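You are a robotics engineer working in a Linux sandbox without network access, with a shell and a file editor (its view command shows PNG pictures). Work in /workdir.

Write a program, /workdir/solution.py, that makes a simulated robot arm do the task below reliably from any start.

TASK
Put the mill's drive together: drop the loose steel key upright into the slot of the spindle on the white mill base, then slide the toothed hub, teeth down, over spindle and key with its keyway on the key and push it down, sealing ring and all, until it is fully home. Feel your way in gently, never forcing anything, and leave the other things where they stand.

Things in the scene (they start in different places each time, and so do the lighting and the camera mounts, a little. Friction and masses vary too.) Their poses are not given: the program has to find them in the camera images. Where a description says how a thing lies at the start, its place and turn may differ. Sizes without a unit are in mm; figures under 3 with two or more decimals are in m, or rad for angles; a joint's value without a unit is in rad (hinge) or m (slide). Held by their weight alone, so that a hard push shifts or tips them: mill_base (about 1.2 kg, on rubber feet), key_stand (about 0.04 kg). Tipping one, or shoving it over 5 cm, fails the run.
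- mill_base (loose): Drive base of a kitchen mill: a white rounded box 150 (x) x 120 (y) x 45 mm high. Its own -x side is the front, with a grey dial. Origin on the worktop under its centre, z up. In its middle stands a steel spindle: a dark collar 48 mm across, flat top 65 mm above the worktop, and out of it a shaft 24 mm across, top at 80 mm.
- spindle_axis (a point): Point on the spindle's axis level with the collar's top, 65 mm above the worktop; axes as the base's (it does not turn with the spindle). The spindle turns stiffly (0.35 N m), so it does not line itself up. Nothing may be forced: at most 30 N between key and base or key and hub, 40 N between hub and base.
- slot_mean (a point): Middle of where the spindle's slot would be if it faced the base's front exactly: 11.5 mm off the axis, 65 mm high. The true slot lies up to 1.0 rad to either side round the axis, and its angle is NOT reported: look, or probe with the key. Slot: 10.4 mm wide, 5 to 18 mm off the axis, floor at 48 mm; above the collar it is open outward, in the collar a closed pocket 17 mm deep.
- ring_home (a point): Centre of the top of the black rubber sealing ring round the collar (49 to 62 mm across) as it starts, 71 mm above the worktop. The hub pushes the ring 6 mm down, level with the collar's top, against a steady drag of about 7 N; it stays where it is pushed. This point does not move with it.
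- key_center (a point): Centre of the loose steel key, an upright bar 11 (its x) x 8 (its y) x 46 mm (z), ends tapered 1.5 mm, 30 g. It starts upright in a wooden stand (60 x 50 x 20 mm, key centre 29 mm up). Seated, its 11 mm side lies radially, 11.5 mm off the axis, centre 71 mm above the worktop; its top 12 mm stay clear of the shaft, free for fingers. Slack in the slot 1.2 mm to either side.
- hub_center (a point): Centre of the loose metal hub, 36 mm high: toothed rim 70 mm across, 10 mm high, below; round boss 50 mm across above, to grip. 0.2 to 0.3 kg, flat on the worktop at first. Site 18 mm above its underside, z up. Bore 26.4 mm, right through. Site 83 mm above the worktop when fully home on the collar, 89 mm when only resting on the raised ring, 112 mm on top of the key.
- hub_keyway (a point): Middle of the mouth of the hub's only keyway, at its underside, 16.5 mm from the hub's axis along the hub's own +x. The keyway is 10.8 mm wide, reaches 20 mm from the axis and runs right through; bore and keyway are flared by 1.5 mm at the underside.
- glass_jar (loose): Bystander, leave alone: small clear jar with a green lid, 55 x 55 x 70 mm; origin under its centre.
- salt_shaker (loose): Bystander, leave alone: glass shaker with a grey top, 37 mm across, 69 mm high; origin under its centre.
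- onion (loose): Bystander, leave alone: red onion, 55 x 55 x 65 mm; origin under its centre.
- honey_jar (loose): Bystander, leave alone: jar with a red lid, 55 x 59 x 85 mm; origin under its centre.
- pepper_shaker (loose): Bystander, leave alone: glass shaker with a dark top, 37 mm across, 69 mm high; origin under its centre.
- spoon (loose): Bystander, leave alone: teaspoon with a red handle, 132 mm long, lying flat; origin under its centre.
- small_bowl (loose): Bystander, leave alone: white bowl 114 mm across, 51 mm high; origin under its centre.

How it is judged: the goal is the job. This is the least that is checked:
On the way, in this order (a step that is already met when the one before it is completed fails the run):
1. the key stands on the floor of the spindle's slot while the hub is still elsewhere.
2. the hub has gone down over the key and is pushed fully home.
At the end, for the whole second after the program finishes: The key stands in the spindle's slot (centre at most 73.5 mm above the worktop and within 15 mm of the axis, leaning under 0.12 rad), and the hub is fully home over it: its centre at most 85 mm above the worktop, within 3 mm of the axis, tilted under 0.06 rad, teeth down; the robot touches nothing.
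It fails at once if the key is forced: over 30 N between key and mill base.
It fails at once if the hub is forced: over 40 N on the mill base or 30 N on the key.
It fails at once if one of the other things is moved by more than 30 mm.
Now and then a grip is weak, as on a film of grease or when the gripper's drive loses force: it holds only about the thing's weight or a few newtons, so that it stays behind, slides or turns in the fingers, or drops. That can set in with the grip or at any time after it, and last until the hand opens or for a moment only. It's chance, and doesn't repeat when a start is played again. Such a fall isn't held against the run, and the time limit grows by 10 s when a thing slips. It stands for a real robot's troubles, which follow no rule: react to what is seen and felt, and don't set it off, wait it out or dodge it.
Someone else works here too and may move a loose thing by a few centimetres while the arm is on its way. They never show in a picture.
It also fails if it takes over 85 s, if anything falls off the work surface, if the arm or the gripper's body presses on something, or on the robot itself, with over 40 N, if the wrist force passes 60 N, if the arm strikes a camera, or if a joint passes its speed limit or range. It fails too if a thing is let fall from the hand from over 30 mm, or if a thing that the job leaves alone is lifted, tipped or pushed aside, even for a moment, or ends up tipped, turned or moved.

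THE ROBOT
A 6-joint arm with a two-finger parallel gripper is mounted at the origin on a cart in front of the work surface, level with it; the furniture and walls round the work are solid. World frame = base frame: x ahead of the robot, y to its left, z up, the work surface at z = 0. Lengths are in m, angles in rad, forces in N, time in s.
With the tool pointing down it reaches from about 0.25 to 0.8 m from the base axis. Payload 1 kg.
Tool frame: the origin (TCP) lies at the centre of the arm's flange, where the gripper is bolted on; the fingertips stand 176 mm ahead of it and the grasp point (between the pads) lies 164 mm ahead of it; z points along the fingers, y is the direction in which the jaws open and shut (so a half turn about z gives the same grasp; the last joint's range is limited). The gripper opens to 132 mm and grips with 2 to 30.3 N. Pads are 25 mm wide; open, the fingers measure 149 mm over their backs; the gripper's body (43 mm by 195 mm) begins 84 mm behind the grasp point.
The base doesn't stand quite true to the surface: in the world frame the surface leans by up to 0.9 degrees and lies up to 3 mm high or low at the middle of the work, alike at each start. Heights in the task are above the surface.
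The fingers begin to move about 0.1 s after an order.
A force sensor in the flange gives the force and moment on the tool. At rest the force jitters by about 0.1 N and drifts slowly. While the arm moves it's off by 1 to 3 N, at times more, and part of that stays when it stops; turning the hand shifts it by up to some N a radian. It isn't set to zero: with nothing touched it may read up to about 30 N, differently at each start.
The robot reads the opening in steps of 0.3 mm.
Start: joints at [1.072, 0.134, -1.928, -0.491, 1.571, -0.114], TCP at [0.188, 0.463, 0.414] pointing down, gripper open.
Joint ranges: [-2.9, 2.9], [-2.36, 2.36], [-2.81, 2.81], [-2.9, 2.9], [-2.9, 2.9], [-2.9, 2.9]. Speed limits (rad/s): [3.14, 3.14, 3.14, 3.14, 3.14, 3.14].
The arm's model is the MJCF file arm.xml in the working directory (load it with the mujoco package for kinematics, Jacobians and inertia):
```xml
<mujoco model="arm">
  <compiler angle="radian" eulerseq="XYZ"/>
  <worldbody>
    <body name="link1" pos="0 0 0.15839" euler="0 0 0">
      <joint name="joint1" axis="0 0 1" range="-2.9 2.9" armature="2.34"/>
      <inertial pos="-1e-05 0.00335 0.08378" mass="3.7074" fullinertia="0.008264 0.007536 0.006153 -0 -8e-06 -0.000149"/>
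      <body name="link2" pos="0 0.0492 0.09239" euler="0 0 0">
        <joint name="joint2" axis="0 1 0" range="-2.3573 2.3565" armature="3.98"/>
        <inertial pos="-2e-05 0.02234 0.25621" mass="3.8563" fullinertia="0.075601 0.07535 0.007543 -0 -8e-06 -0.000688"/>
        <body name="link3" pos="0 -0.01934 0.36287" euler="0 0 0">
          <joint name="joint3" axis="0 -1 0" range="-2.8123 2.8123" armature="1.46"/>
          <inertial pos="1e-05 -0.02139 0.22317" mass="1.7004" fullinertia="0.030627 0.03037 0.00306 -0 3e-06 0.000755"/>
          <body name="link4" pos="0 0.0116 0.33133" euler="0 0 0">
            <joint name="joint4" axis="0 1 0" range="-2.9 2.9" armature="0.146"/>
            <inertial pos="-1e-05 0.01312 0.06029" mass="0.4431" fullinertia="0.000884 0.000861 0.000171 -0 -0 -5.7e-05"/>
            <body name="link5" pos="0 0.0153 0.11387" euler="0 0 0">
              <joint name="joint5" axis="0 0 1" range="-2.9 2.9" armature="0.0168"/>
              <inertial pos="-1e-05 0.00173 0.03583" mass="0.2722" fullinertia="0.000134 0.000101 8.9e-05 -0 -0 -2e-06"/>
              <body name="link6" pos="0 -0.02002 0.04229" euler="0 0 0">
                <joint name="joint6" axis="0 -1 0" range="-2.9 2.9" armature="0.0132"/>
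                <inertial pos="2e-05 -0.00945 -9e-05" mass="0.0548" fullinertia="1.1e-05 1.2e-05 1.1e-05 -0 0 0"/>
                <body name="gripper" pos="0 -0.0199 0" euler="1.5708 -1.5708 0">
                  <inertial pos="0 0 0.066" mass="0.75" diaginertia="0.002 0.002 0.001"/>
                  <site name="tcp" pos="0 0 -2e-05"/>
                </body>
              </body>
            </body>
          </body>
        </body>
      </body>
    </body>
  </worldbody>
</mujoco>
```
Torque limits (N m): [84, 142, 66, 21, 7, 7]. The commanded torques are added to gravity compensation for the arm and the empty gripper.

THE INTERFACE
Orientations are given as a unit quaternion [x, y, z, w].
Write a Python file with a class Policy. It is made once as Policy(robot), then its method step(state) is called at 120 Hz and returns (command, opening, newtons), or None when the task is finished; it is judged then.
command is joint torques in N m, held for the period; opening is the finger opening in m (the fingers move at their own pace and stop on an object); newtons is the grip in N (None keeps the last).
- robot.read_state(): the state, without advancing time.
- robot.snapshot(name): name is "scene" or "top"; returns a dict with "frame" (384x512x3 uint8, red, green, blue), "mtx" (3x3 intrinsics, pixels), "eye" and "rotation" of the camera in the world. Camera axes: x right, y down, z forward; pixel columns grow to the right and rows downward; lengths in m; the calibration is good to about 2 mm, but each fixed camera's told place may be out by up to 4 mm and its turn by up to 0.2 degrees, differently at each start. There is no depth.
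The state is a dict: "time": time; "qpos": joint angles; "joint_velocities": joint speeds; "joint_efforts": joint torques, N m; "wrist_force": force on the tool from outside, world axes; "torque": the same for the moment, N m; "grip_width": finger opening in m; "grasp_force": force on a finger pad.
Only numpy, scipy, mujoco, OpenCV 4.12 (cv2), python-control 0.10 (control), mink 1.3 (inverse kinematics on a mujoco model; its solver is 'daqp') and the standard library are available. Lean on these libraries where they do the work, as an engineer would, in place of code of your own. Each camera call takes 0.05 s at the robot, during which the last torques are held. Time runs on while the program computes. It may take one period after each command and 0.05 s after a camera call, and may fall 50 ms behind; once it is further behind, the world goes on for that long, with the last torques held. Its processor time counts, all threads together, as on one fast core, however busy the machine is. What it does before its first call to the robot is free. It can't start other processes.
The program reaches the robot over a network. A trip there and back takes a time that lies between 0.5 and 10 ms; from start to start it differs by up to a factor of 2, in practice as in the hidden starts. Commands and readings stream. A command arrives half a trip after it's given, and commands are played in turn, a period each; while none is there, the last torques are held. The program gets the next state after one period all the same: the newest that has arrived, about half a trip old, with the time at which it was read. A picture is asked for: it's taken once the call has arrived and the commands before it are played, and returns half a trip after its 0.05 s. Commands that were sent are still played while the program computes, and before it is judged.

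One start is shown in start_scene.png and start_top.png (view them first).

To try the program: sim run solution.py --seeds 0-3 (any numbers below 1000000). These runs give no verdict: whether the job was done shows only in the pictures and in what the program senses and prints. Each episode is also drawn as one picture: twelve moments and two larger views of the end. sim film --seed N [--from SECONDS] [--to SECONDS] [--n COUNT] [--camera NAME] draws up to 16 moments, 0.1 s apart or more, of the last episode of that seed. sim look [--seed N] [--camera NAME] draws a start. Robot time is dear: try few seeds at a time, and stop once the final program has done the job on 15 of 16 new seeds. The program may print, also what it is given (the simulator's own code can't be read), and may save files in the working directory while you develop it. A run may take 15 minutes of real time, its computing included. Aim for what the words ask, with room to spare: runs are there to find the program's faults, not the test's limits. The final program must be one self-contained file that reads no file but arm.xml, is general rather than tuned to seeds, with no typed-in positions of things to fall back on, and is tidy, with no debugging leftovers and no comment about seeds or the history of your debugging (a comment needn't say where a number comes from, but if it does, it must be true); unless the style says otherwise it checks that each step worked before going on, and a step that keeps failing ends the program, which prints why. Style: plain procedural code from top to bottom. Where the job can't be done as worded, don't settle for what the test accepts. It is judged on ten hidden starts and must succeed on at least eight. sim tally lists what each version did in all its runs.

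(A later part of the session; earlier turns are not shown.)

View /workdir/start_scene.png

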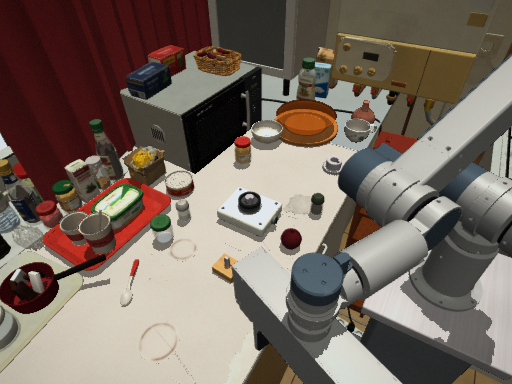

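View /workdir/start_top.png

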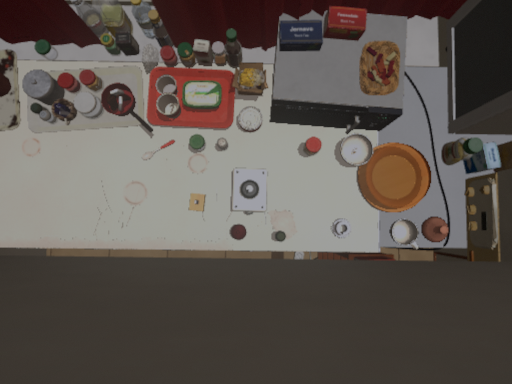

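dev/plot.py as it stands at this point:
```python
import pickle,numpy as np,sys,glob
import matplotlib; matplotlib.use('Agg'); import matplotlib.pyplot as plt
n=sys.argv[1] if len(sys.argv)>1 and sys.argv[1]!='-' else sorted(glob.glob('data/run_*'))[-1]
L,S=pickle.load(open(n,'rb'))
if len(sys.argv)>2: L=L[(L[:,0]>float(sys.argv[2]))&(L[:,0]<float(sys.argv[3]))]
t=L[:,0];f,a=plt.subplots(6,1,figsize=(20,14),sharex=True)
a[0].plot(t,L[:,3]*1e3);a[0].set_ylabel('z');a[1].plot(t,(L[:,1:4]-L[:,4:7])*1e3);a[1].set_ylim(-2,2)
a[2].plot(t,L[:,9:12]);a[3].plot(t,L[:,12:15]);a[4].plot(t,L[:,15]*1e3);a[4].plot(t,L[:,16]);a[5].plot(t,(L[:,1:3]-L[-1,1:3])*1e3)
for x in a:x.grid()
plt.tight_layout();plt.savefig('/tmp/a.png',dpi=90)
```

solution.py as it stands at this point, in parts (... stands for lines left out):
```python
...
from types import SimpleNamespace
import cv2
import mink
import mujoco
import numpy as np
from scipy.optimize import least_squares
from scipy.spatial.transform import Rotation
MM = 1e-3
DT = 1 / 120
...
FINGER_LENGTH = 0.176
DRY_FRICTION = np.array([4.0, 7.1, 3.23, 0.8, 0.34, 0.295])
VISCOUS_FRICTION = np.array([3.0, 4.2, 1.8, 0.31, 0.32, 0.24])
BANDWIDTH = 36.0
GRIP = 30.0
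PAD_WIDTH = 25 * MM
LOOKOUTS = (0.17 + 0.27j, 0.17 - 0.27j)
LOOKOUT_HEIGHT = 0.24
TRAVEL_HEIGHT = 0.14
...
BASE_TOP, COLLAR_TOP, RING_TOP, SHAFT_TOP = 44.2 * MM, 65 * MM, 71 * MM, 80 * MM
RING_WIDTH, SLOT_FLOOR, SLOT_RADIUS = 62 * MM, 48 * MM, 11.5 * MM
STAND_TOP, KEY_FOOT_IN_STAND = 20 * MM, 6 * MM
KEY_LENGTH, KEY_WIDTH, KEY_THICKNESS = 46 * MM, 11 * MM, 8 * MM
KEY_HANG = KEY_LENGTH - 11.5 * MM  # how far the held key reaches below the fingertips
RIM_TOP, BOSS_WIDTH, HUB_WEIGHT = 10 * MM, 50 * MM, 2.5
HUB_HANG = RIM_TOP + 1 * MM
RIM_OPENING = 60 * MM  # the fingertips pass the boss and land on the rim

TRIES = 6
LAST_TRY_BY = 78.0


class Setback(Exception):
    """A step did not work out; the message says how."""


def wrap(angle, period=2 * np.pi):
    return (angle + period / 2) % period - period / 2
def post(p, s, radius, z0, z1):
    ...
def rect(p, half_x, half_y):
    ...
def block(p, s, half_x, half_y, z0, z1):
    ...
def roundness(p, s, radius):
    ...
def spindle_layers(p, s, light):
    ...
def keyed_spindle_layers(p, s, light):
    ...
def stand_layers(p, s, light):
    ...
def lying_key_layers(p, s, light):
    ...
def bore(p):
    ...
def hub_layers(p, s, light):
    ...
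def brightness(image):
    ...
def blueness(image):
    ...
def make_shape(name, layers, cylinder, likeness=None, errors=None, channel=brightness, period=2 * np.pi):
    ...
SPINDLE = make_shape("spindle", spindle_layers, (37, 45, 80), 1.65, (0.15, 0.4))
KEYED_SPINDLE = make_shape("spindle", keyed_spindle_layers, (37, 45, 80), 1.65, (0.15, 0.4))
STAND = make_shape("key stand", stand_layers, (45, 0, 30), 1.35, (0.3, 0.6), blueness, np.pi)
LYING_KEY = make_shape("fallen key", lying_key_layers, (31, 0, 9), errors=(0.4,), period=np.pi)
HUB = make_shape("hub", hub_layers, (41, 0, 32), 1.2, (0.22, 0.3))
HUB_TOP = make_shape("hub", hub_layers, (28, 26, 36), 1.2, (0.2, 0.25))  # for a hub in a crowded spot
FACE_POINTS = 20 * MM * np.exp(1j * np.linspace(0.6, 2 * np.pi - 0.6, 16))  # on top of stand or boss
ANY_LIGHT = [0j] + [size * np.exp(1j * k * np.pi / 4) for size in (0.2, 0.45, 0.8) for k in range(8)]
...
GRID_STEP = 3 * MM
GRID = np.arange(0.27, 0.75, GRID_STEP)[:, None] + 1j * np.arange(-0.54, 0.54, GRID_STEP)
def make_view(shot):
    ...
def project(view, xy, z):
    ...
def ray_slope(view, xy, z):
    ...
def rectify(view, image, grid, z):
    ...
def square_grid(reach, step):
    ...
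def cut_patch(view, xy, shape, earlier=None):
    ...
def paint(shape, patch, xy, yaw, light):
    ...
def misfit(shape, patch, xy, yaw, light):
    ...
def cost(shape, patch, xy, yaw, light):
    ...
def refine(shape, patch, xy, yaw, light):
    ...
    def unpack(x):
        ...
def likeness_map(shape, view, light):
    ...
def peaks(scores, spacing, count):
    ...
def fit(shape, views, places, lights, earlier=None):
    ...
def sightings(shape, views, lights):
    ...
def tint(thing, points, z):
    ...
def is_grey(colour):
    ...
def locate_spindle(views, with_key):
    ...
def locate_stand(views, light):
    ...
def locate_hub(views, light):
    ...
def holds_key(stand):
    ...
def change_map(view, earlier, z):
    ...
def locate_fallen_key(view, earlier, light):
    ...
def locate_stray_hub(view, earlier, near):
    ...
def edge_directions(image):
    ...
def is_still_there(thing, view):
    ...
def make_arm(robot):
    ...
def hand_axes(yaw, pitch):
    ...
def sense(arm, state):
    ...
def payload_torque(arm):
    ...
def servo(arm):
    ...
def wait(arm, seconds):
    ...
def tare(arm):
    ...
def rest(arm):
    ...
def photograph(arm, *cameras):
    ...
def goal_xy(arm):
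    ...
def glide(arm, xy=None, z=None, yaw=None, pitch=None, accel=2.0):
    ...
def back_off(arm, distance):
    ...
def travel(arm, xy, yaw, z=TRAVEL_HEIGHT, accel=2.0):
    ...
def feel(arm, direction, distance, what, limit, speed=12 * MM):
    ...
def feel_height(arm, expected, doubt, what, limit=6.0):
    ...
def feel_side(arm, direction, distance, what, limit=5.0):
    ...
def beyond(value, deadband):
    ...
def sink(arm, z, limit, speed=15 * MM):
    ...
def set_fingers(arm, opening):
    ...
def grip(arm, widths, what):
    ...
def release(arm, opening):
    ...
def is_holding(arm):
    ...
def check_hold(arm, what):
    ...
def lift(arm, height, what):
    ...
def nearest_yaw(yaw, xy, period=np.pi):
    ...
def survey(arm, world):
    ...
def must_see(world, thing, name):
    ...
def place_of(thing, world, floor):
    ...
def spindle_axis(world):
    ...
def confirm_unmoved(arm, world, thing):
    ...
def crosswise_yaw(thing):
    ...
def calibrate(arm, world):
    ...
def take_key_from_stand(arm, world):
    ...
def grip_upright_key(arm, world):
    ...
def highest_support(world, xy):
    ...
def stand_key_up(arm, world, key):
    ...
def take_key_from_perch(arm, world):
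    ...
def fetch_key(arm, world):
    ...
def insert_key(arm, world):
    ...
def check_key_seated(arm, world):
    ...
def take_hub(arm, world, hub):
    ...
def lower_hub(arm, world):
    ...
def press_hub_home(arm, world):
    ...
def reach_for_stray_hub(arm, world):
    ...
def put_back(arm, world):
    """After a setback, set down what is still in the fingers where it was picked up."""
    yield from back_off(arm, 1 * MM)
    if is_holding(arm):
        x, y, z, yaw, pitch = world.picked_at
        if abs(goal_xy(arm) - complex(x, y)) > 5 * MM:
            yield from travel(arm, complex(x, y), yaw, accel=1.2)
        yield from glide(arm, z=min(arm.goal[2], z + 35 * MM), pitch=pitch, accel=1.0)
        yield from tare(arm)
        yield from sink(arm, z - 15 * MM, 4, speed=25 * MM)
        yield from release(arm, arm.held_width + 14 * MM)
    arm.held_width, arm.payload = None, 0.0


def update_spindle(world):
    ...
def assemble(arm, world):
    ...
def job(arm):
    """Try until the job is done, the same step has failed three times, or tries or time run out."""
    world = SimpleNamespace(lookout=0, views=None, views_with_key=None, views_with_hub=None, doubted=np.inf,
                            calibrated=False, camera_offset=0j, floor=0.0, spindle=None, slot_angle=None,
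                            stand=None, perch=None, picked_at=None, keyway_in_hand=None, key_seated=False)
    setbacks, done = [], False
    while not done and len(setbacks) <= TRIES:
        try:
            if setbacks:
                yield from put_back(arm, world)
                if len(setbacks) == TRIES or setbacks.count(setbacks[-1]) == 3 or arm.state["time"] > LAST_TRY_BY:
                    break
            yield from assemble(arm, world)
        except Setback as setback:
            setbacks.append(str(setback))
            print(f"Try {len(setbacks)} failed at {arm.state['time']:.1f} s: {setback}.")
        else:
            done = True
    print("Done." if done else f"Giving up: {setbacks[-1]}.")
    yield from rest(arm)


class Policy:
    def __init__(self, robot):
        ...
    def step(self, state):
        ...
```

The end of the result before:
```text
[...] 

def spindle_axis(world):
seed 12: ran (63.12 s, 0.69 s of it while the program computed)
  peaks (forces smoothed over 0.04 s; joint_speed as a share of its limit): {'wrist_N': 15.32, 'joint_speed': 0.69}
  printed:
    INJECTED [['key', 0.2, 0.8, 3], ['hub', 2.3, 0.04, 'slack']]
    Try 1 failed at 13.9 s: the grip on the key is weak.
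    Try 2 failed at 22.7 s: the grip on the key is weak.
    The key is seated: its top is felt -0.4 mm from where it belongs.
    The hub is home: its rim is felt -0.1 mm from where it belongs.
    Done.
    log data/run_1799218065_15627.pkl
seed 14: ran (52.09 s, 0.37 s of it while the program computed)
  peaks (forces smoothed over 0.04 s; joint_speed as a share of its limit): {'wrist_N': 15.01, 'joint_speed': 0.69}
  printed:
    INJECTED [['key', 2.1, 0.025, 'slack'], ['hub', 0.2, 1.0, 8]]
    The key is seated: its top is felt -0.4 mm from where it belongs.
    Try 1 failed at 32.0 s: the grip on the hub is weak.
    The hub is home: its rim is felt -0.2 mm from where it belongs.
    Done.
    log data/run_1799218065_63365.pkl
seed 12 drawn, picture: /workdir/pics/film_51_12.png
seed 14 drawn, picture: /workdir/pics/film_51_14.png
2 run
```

```bash
cd /workdir; python dev/plot.py data/run_1799218065_15627.pkl 12 63
```

View /tmp/a.png

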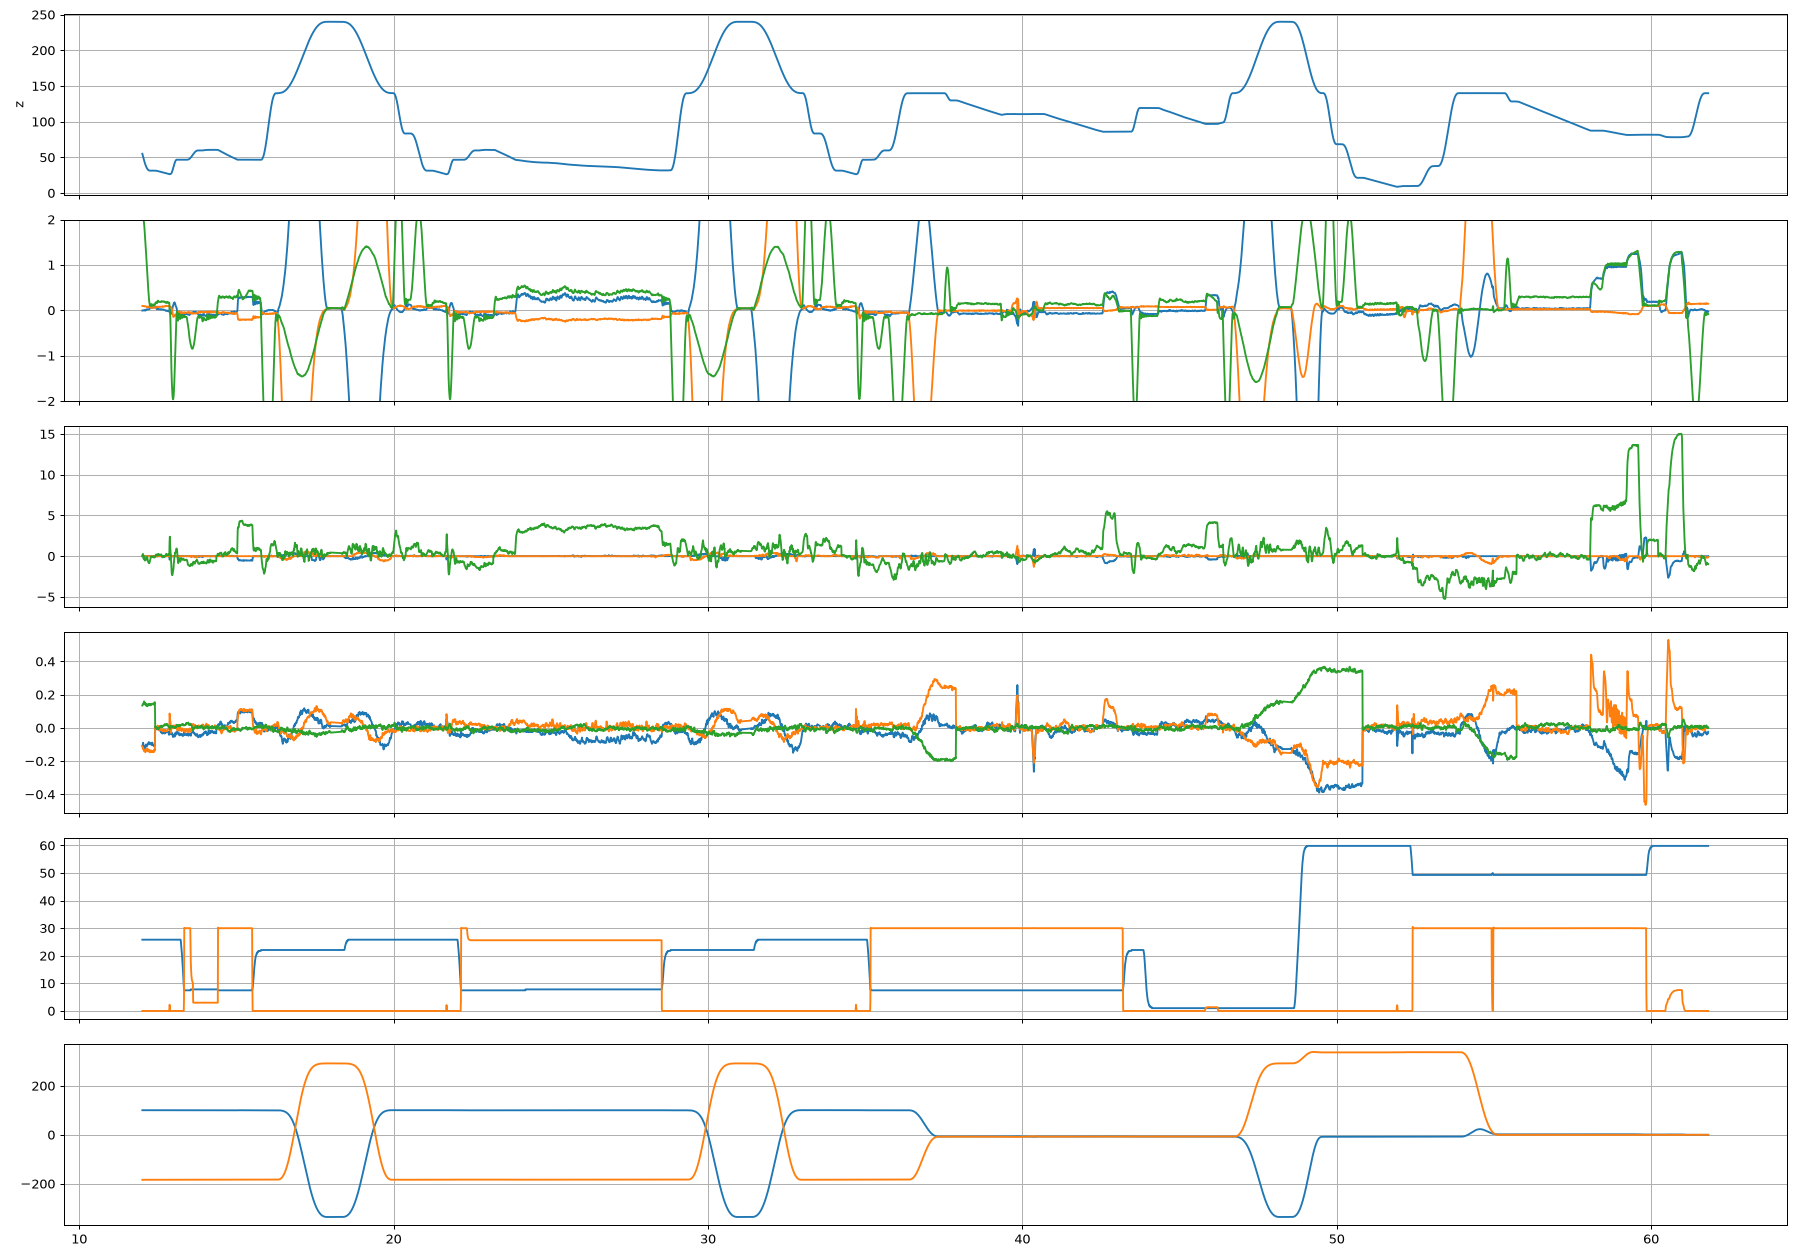

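```bash
cd /workdir; python - <<'E'
s=open('solution.py').read()
def sub(a,b):
    global s
    assert s.count(a)==1,(s.count(a),a); s=s.replace(a,b)
sub('sink(arm, z - 15 * MM, 4, speed=25 * MM)','sink(arm, z - 0.5 * MM, 4, speed=25 * MM)')
sub('''TRIES = 6
LAST_TRY_BY = 78.0
''','''TRIES = 6  # in all
REPEATS = 4  # of one and the same setback
LAST_TRY_BY = 78.0  # seconds
''')
sub('''                if len(setbacks) == TRIES or setbacks.count(setbacks[-1]) == 3 or arm.state["time"] > LAST_TRY_BY:
''','''                keeps_failing = len(setbacks) == TRIES or setbacks.count(setbacks[-1]) == REPEATS
                if keeps_failing or arm.state["time"] > LAST_TRY_BY:
''')
sub('the same step has failed three times, or tries or time run out','a step keeps failing or time runs out')
open('solution.py','w').write(s)
E
awk 'length>120' solution.py; sim run solution.py --seeds 1000-1007 | grep -v drawn
```

```text
seed 1000: ran (45.73 s, 0.42 s of it while the program computed)
  peaks (forces smoothed over 0.04 s; joint_speed as a share of its limit): {'wrist_N': 15.39, 'joint_speed': 0.69}; upsets: ['mill_base was moved 30 mm at 2.4 s']
  printed:
    Try 1 failed at 3.3 s: the spindle has been moved.
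    The key is seated: its top is felt -0.6 mm from where it belongs.
    The hub is home: its rim is felt -0.2 mm from where it belongs.
    Done.
seed 1001: ran (48.18 s, 0.47 s of it while the program computed)
  peaks (forces smoothed over 0.04 s; joint_speed as a share of its limit): {'wrist_N': 15.71, 'joint_speed': 0.69}; upsets: ['mill_base was moved 31 mm at 2.7 s']
  printed:
    Try 1 failed at 3.5 s: the spindle has been moved.
    The key is seated: its top is felt -0.6 mm from where it belongs.
    The hub is home: its rim is felt -0.2 mm from where it belongs.
    Done.
seed 1002: ran (44.26 s, 0.34 s of it while the program computed)
  peaks (forces smoothed over 0.04 s; joint_speed as a share of its limit): {'wrist_N': 13.95, 'joint_speed': 0.69}
  printed:
    The key is seated: its top is felt -0.5 mm from where it belongs.
    The hub is home: its rim is felt -0.3 mm from where it belongs.
    Done.
seed 1003: ran (53.53 s, 0.7 s of it while the program computed)
  peaks (forces smoothed over 0.04 s; joint_speed as a share of its limit): {'wrist_N': 15.1, 'joint_speed': 0.69}; upsets: ['mill_base was moved 34 mm at 2.4 s']
  printed:
    Try 1 failed at 3.4 s: the spindle has been moved.
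    Try 2 failed at 18.4 s: the grip on the key is weak.
    The key is seated: its top is felt -0.5 mm from where it belongs.
    The hub is home: its rim is felt -0.1 mm from where it belongs.
    Done.
seed 1004: ran (49.54 s, 0.42 s of it while the program computed)
  peaks (forces smoothed over 0.04 s; joint_speed as a share of its limit): {'wrist_N': 15.4, 'joint_speed': 0.69}; upsets: ['mill_base was moved 32 mm at 2.6 s']
  printed:
    Try 1 failed at 3.4 s: the spindle has been moved.
    The key is seated: its top is felt -0.4 mm from where it belongs.
    The hub is home: its rim is felt -0.3 mm from where it belongs.
    Done.
seed 1005: ran (43.5 s, 0.43 s of it while the program computed)
  peaks (forces smoothed over 0.04 s; joint_speed as a share of its limit): {'wrist_N': 15.29, 'joint_speed': 0.69}
  printed:
    The key is seated: its top is felt -0.8 mm from where it belongs.
    The hub is home: its rim is felt -0.3 mm from where it belongs.
    Done.
seed 1006: ran (45.72 s, 0.38 s of it while the program computed)
  peaks (forces smoothed over 0.04 s; joint_speed as a share of its limit): {'wrist_N': 14.42, 'joint_speed': 0.69}; upsets: ['mill_base was moved 27 mm at 2.5 s']
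  printed:
    Try 1 failed at 3.3 s: the spindle has been moved.
    The key is seated: its top is felt -0.5 mm from where it belongs.
    The hub is home: its rim is felt -0.1 mm from where it belongs.
    Done.
seed 1007: ran (47.71 s, 0.43 s of it while the program computed)
  peaks (forces smoothed over 0.04 s; joint_speed as a share of its limit): {'wrist_N': 14.59, 'joint_speed': 0.7}; upsets: ['mill_base was moved 19 mm at 2.2 s']
  printed:
    Try 1 failed at 3.0 s: the spindle has been moved.
    The key is seated: its top is felt -0.9 mm from where it belongs.
    The hub is home: its rim is felt -0.4 mm from where it belongs.
    Done.
8 run
```

```bash
cd /workdir; sim run solution.py --seeds 1008-1015 | grep -v drawn; sim tally | tail -30; python - <<'E'
import cv2,glob,numpy as np
ims=[]
for s in range(1000,1016):
    im=cv2.imread(sorted(glob.glob(f'pics/film_*_{s}.png'))[-1])
    a=cv2.resize(im[40:190,90:230],(250,268),interpolation=cv2.INTER_CUBIC);b=cv2.resize(im[675+80:675+380,600+180:600+460],(250,268),interpolation=cv2.INTER_AREA)
    x=np.hstack([a,b]);cv2.putText(x,str(s),(4,16),0,.55,(0,255,255),2);ims.append(x)
cv2.imwrite('/tmp/a.png',np.vstack([np.hstack(ims[i:i+4]) for i in range(0,16,4)]))
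E
```

View /tmp/a.png

```text
seed 1008: ran (52.7 s, 0.6 s of it while the program computed)
  peaks (forces smoothed over 0.04 s; joint_speed as a share of its limit): {'wrist_N': 15.1, 'joint_speed': 0.7}; upsets: ['mill_base was moved 19 mm at 2.4 s']
  printed:
    Try 1 failed at 3.3 s: the spindle has been moved.
    The key is seated: its top is felt -0.4 mm from where it belongs.
    Try 2 failed at 35.1 s: the hub has been moved.
    The hub is home: its rim is felt -0.2 mm from where it belongs.
    Done.
seed 1009: ran (48.52 s, 0.41 s of it while the program computed)
  peaks (forces smoothed over 0.04 s; joint_speed as a share of its limit): {'wrist_N': 16.61, 'joint_speed': 0.69}; upsets: ['mill_base was moved 32 mm at 2.6 s']
  printed:
    Try 1 failed at 3.4 s: the spindle has been moved.
    The key is seated: its top is felt -0.7 mm from where it belongs.
    The hub is home: its rim is felt -0.3 mm from where it belongs.
    Done.
seed 1010: ran (42.73 s, 0.52 s of it while the program computed)
  peaks (forces smoothed over 0.04 s; joint_speed as a share of its limit): {'wrist_N': 15.21, 'joint_speed': 0.7}
  printed:
    The key is seated: its top is felt -0.7 mm from where it belongs.
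    The hub is home: its rim is felt -0.1 mm from where it belongs.
    Done.
seed 1011: ran (48.35 s, 0.53 s of it while the program computed)
  peaks (forces smoothed over 0.04 s; joint_speed as a share of its limit): {'wrist_N': 15.53, 'joint_speed': 0.69}; upsets: ['mill_base was moved 32 mm at 2.6 s']
  printed:
    Try 1 failed at 3.4 s: the spindle has been moved.
    The key is seated: its top is felt -0.8 mm from where it belongs.
    The hub is home: its rim is felt -0.3 mm from where it belongs.
    Done.
seed 1012: ran (41.95 s, 0.34 s of it while the program computed)
  peaks (forces smoothed over 0.04 s; joint_speed as a share of its limit): {'wrist_N': 14.6, 'joint_speed': 0.7}
  printed:
    The key is seated: its top is felt -0.7 mm from where it belongs.
    The hub is home: its rim is felt -0.2 mm from where it belongs.
    Done.
seed 1013: ran (44.78 s, 0.47 s of it while the program computed)
  peaks (forces smoothed over 0.04 s; joint_speed as a share of its limit): {'wrist_N': 14.51, 'joint_speed': 0.69}; upsets: ['mill_base was moved 30 mm at 2.4 s']
  printed:
    Try 1 failed at 3.1 s: the spindle has been moved.
    The key is seated: its top is felt -0.7 mm from where it belongs.
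    The hub is home: its rim is felt -0.2 mm from where it belongs.
    Done.
seed 1014: ran (43.92 s, 0.35 s of it while the program computed)
  peaks (forces smoothed over 0.04 s; joint_speed as a share of its limit): {'wrist_N': 14.52, 'joint_speed': 0.7}
  printed:
    The key is seated: its top is felt -0.2 mm from where it belongs.
    The hub is home: its rim is felt -0.1 mm from where it belongs.
    Done.
seed 1015: ran (53.16 s, 0.65 s of it while the program computed)
  peaks (forces smoothed over 0.04 s; joint_speed as a share of its limit): {'wrist_N': 14.59, 'joint_speed': 0.7}; upsets: ['mill_base was moved 29 mm at 2.4 s']
  printed:
    Try 1 failed at 3.1 s: the spindle has been moved.
    Try 2 failed at 17.6 s: the grip on the key is weak.
    The key is seated: its top is felt -0.7 mm from where it belongs.
    The hub is home: its rim is felt -0.2 mm from where it belongs.
    Done.
8 run
version 1, dev/probe0.py: 1 runs, on seeds 0; peak wrist force 0 N, highest fall 0 mm, largest shift of a thing to be left alone 0 mm
version 2, dev/probe1.py: 1 runs, on seeds 0; peak wrist force 1 N, highest fall 0 mm, largest shift of a thing to be left alone 0 mm
version 3, dev/probe2.py: 16 runs, on seeds 0-15; peak wrist force 1 N, highest fall 0 mm, largest shift of a thing to be left alone 0 mm
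version 4, dev/logged.py: 1 runs, on seeds 0; peak wrist force 14 N, highest fall 0 mm, largest shift of a thing to be left alone 0 mm
version 5, dev/logged.py: 6 runs, on seeds 1-6; peak wrist force 14 N, highest fall 0 mm, largest shift of a thing to be left alone 0 mm
version 6, dev/logged.py: 6 runs, on seeds 2-3,5,7-9; peak wrist force 15 N, highest fall 0 mm, largest shift of a thing to be left alone 0 mm
version 7, dev/logged.py: 4 runs, on seeds 0-1,4,6; peak wrist force 5 N, highest fall 102 mm, largest shift of a thing to be left alone 0 mm
version 8, dev/drop.py: 6 runs, on seeds 0,5-7,10-11; peak wrist force 4 N, highest fall 102 mm, largest shift of a thing to be left alone 2 mm
version 9, dev/logged.py: 4 runs, on seeds 0,5-7; peak wrist force 16 N, highest fall 89 mm, largest shift of a thing to be left alone 0 mm
version 10, dev/logged.py: 4 runs, on seeds 10-13; peak wrist force 16 N, highest fall 49 mm, largest shift of a thing to be left alone 0 mm
version 11, dev/logged.py: 2 runs, on seeds 12,14; peak wrist force 15 N, highest fall 0 mm, largest shift of a thing to be left alone 0 mm
version 12, solution.py as it stands: 16 runs, on seeds 1000-1015; peak wrist force 17 N, highest fall 0 mm, largest shift of a thing to be left alone 0 mm
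```

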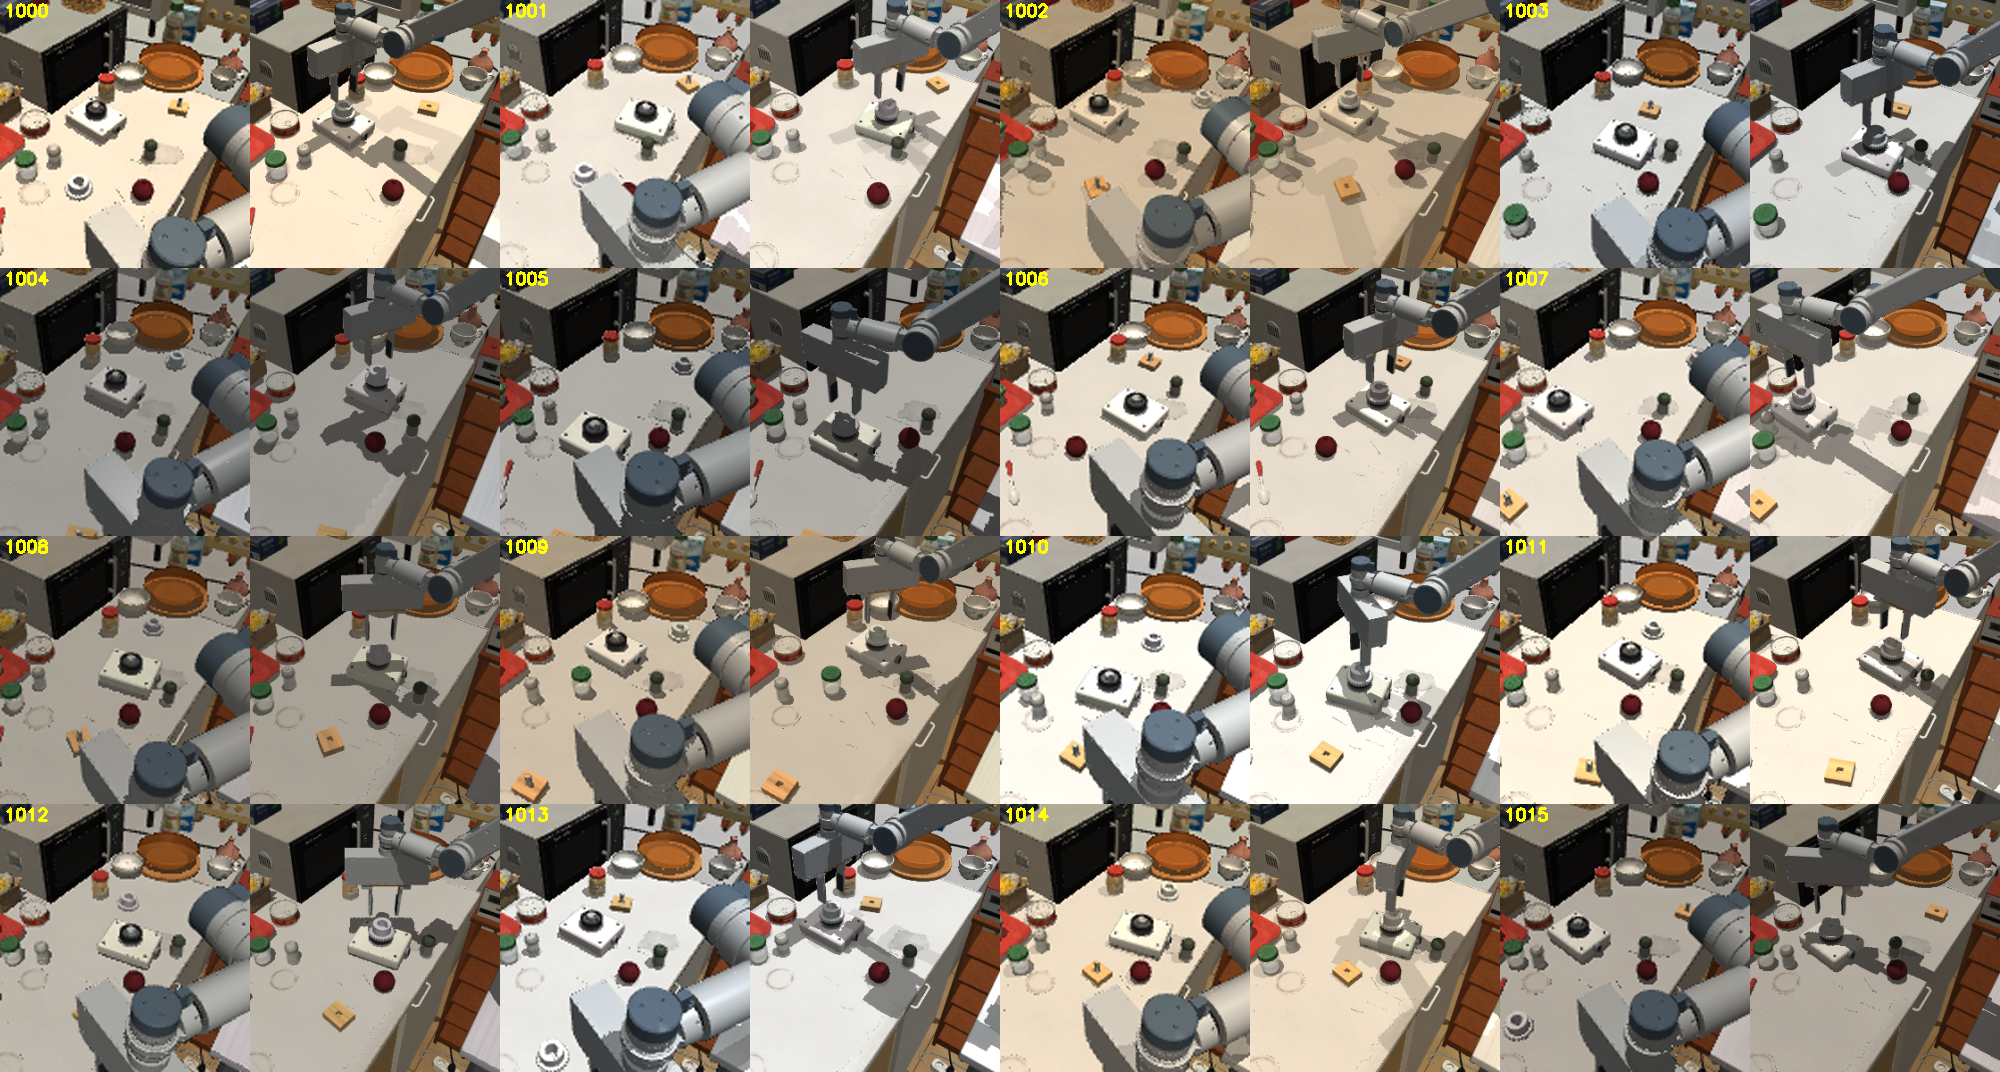

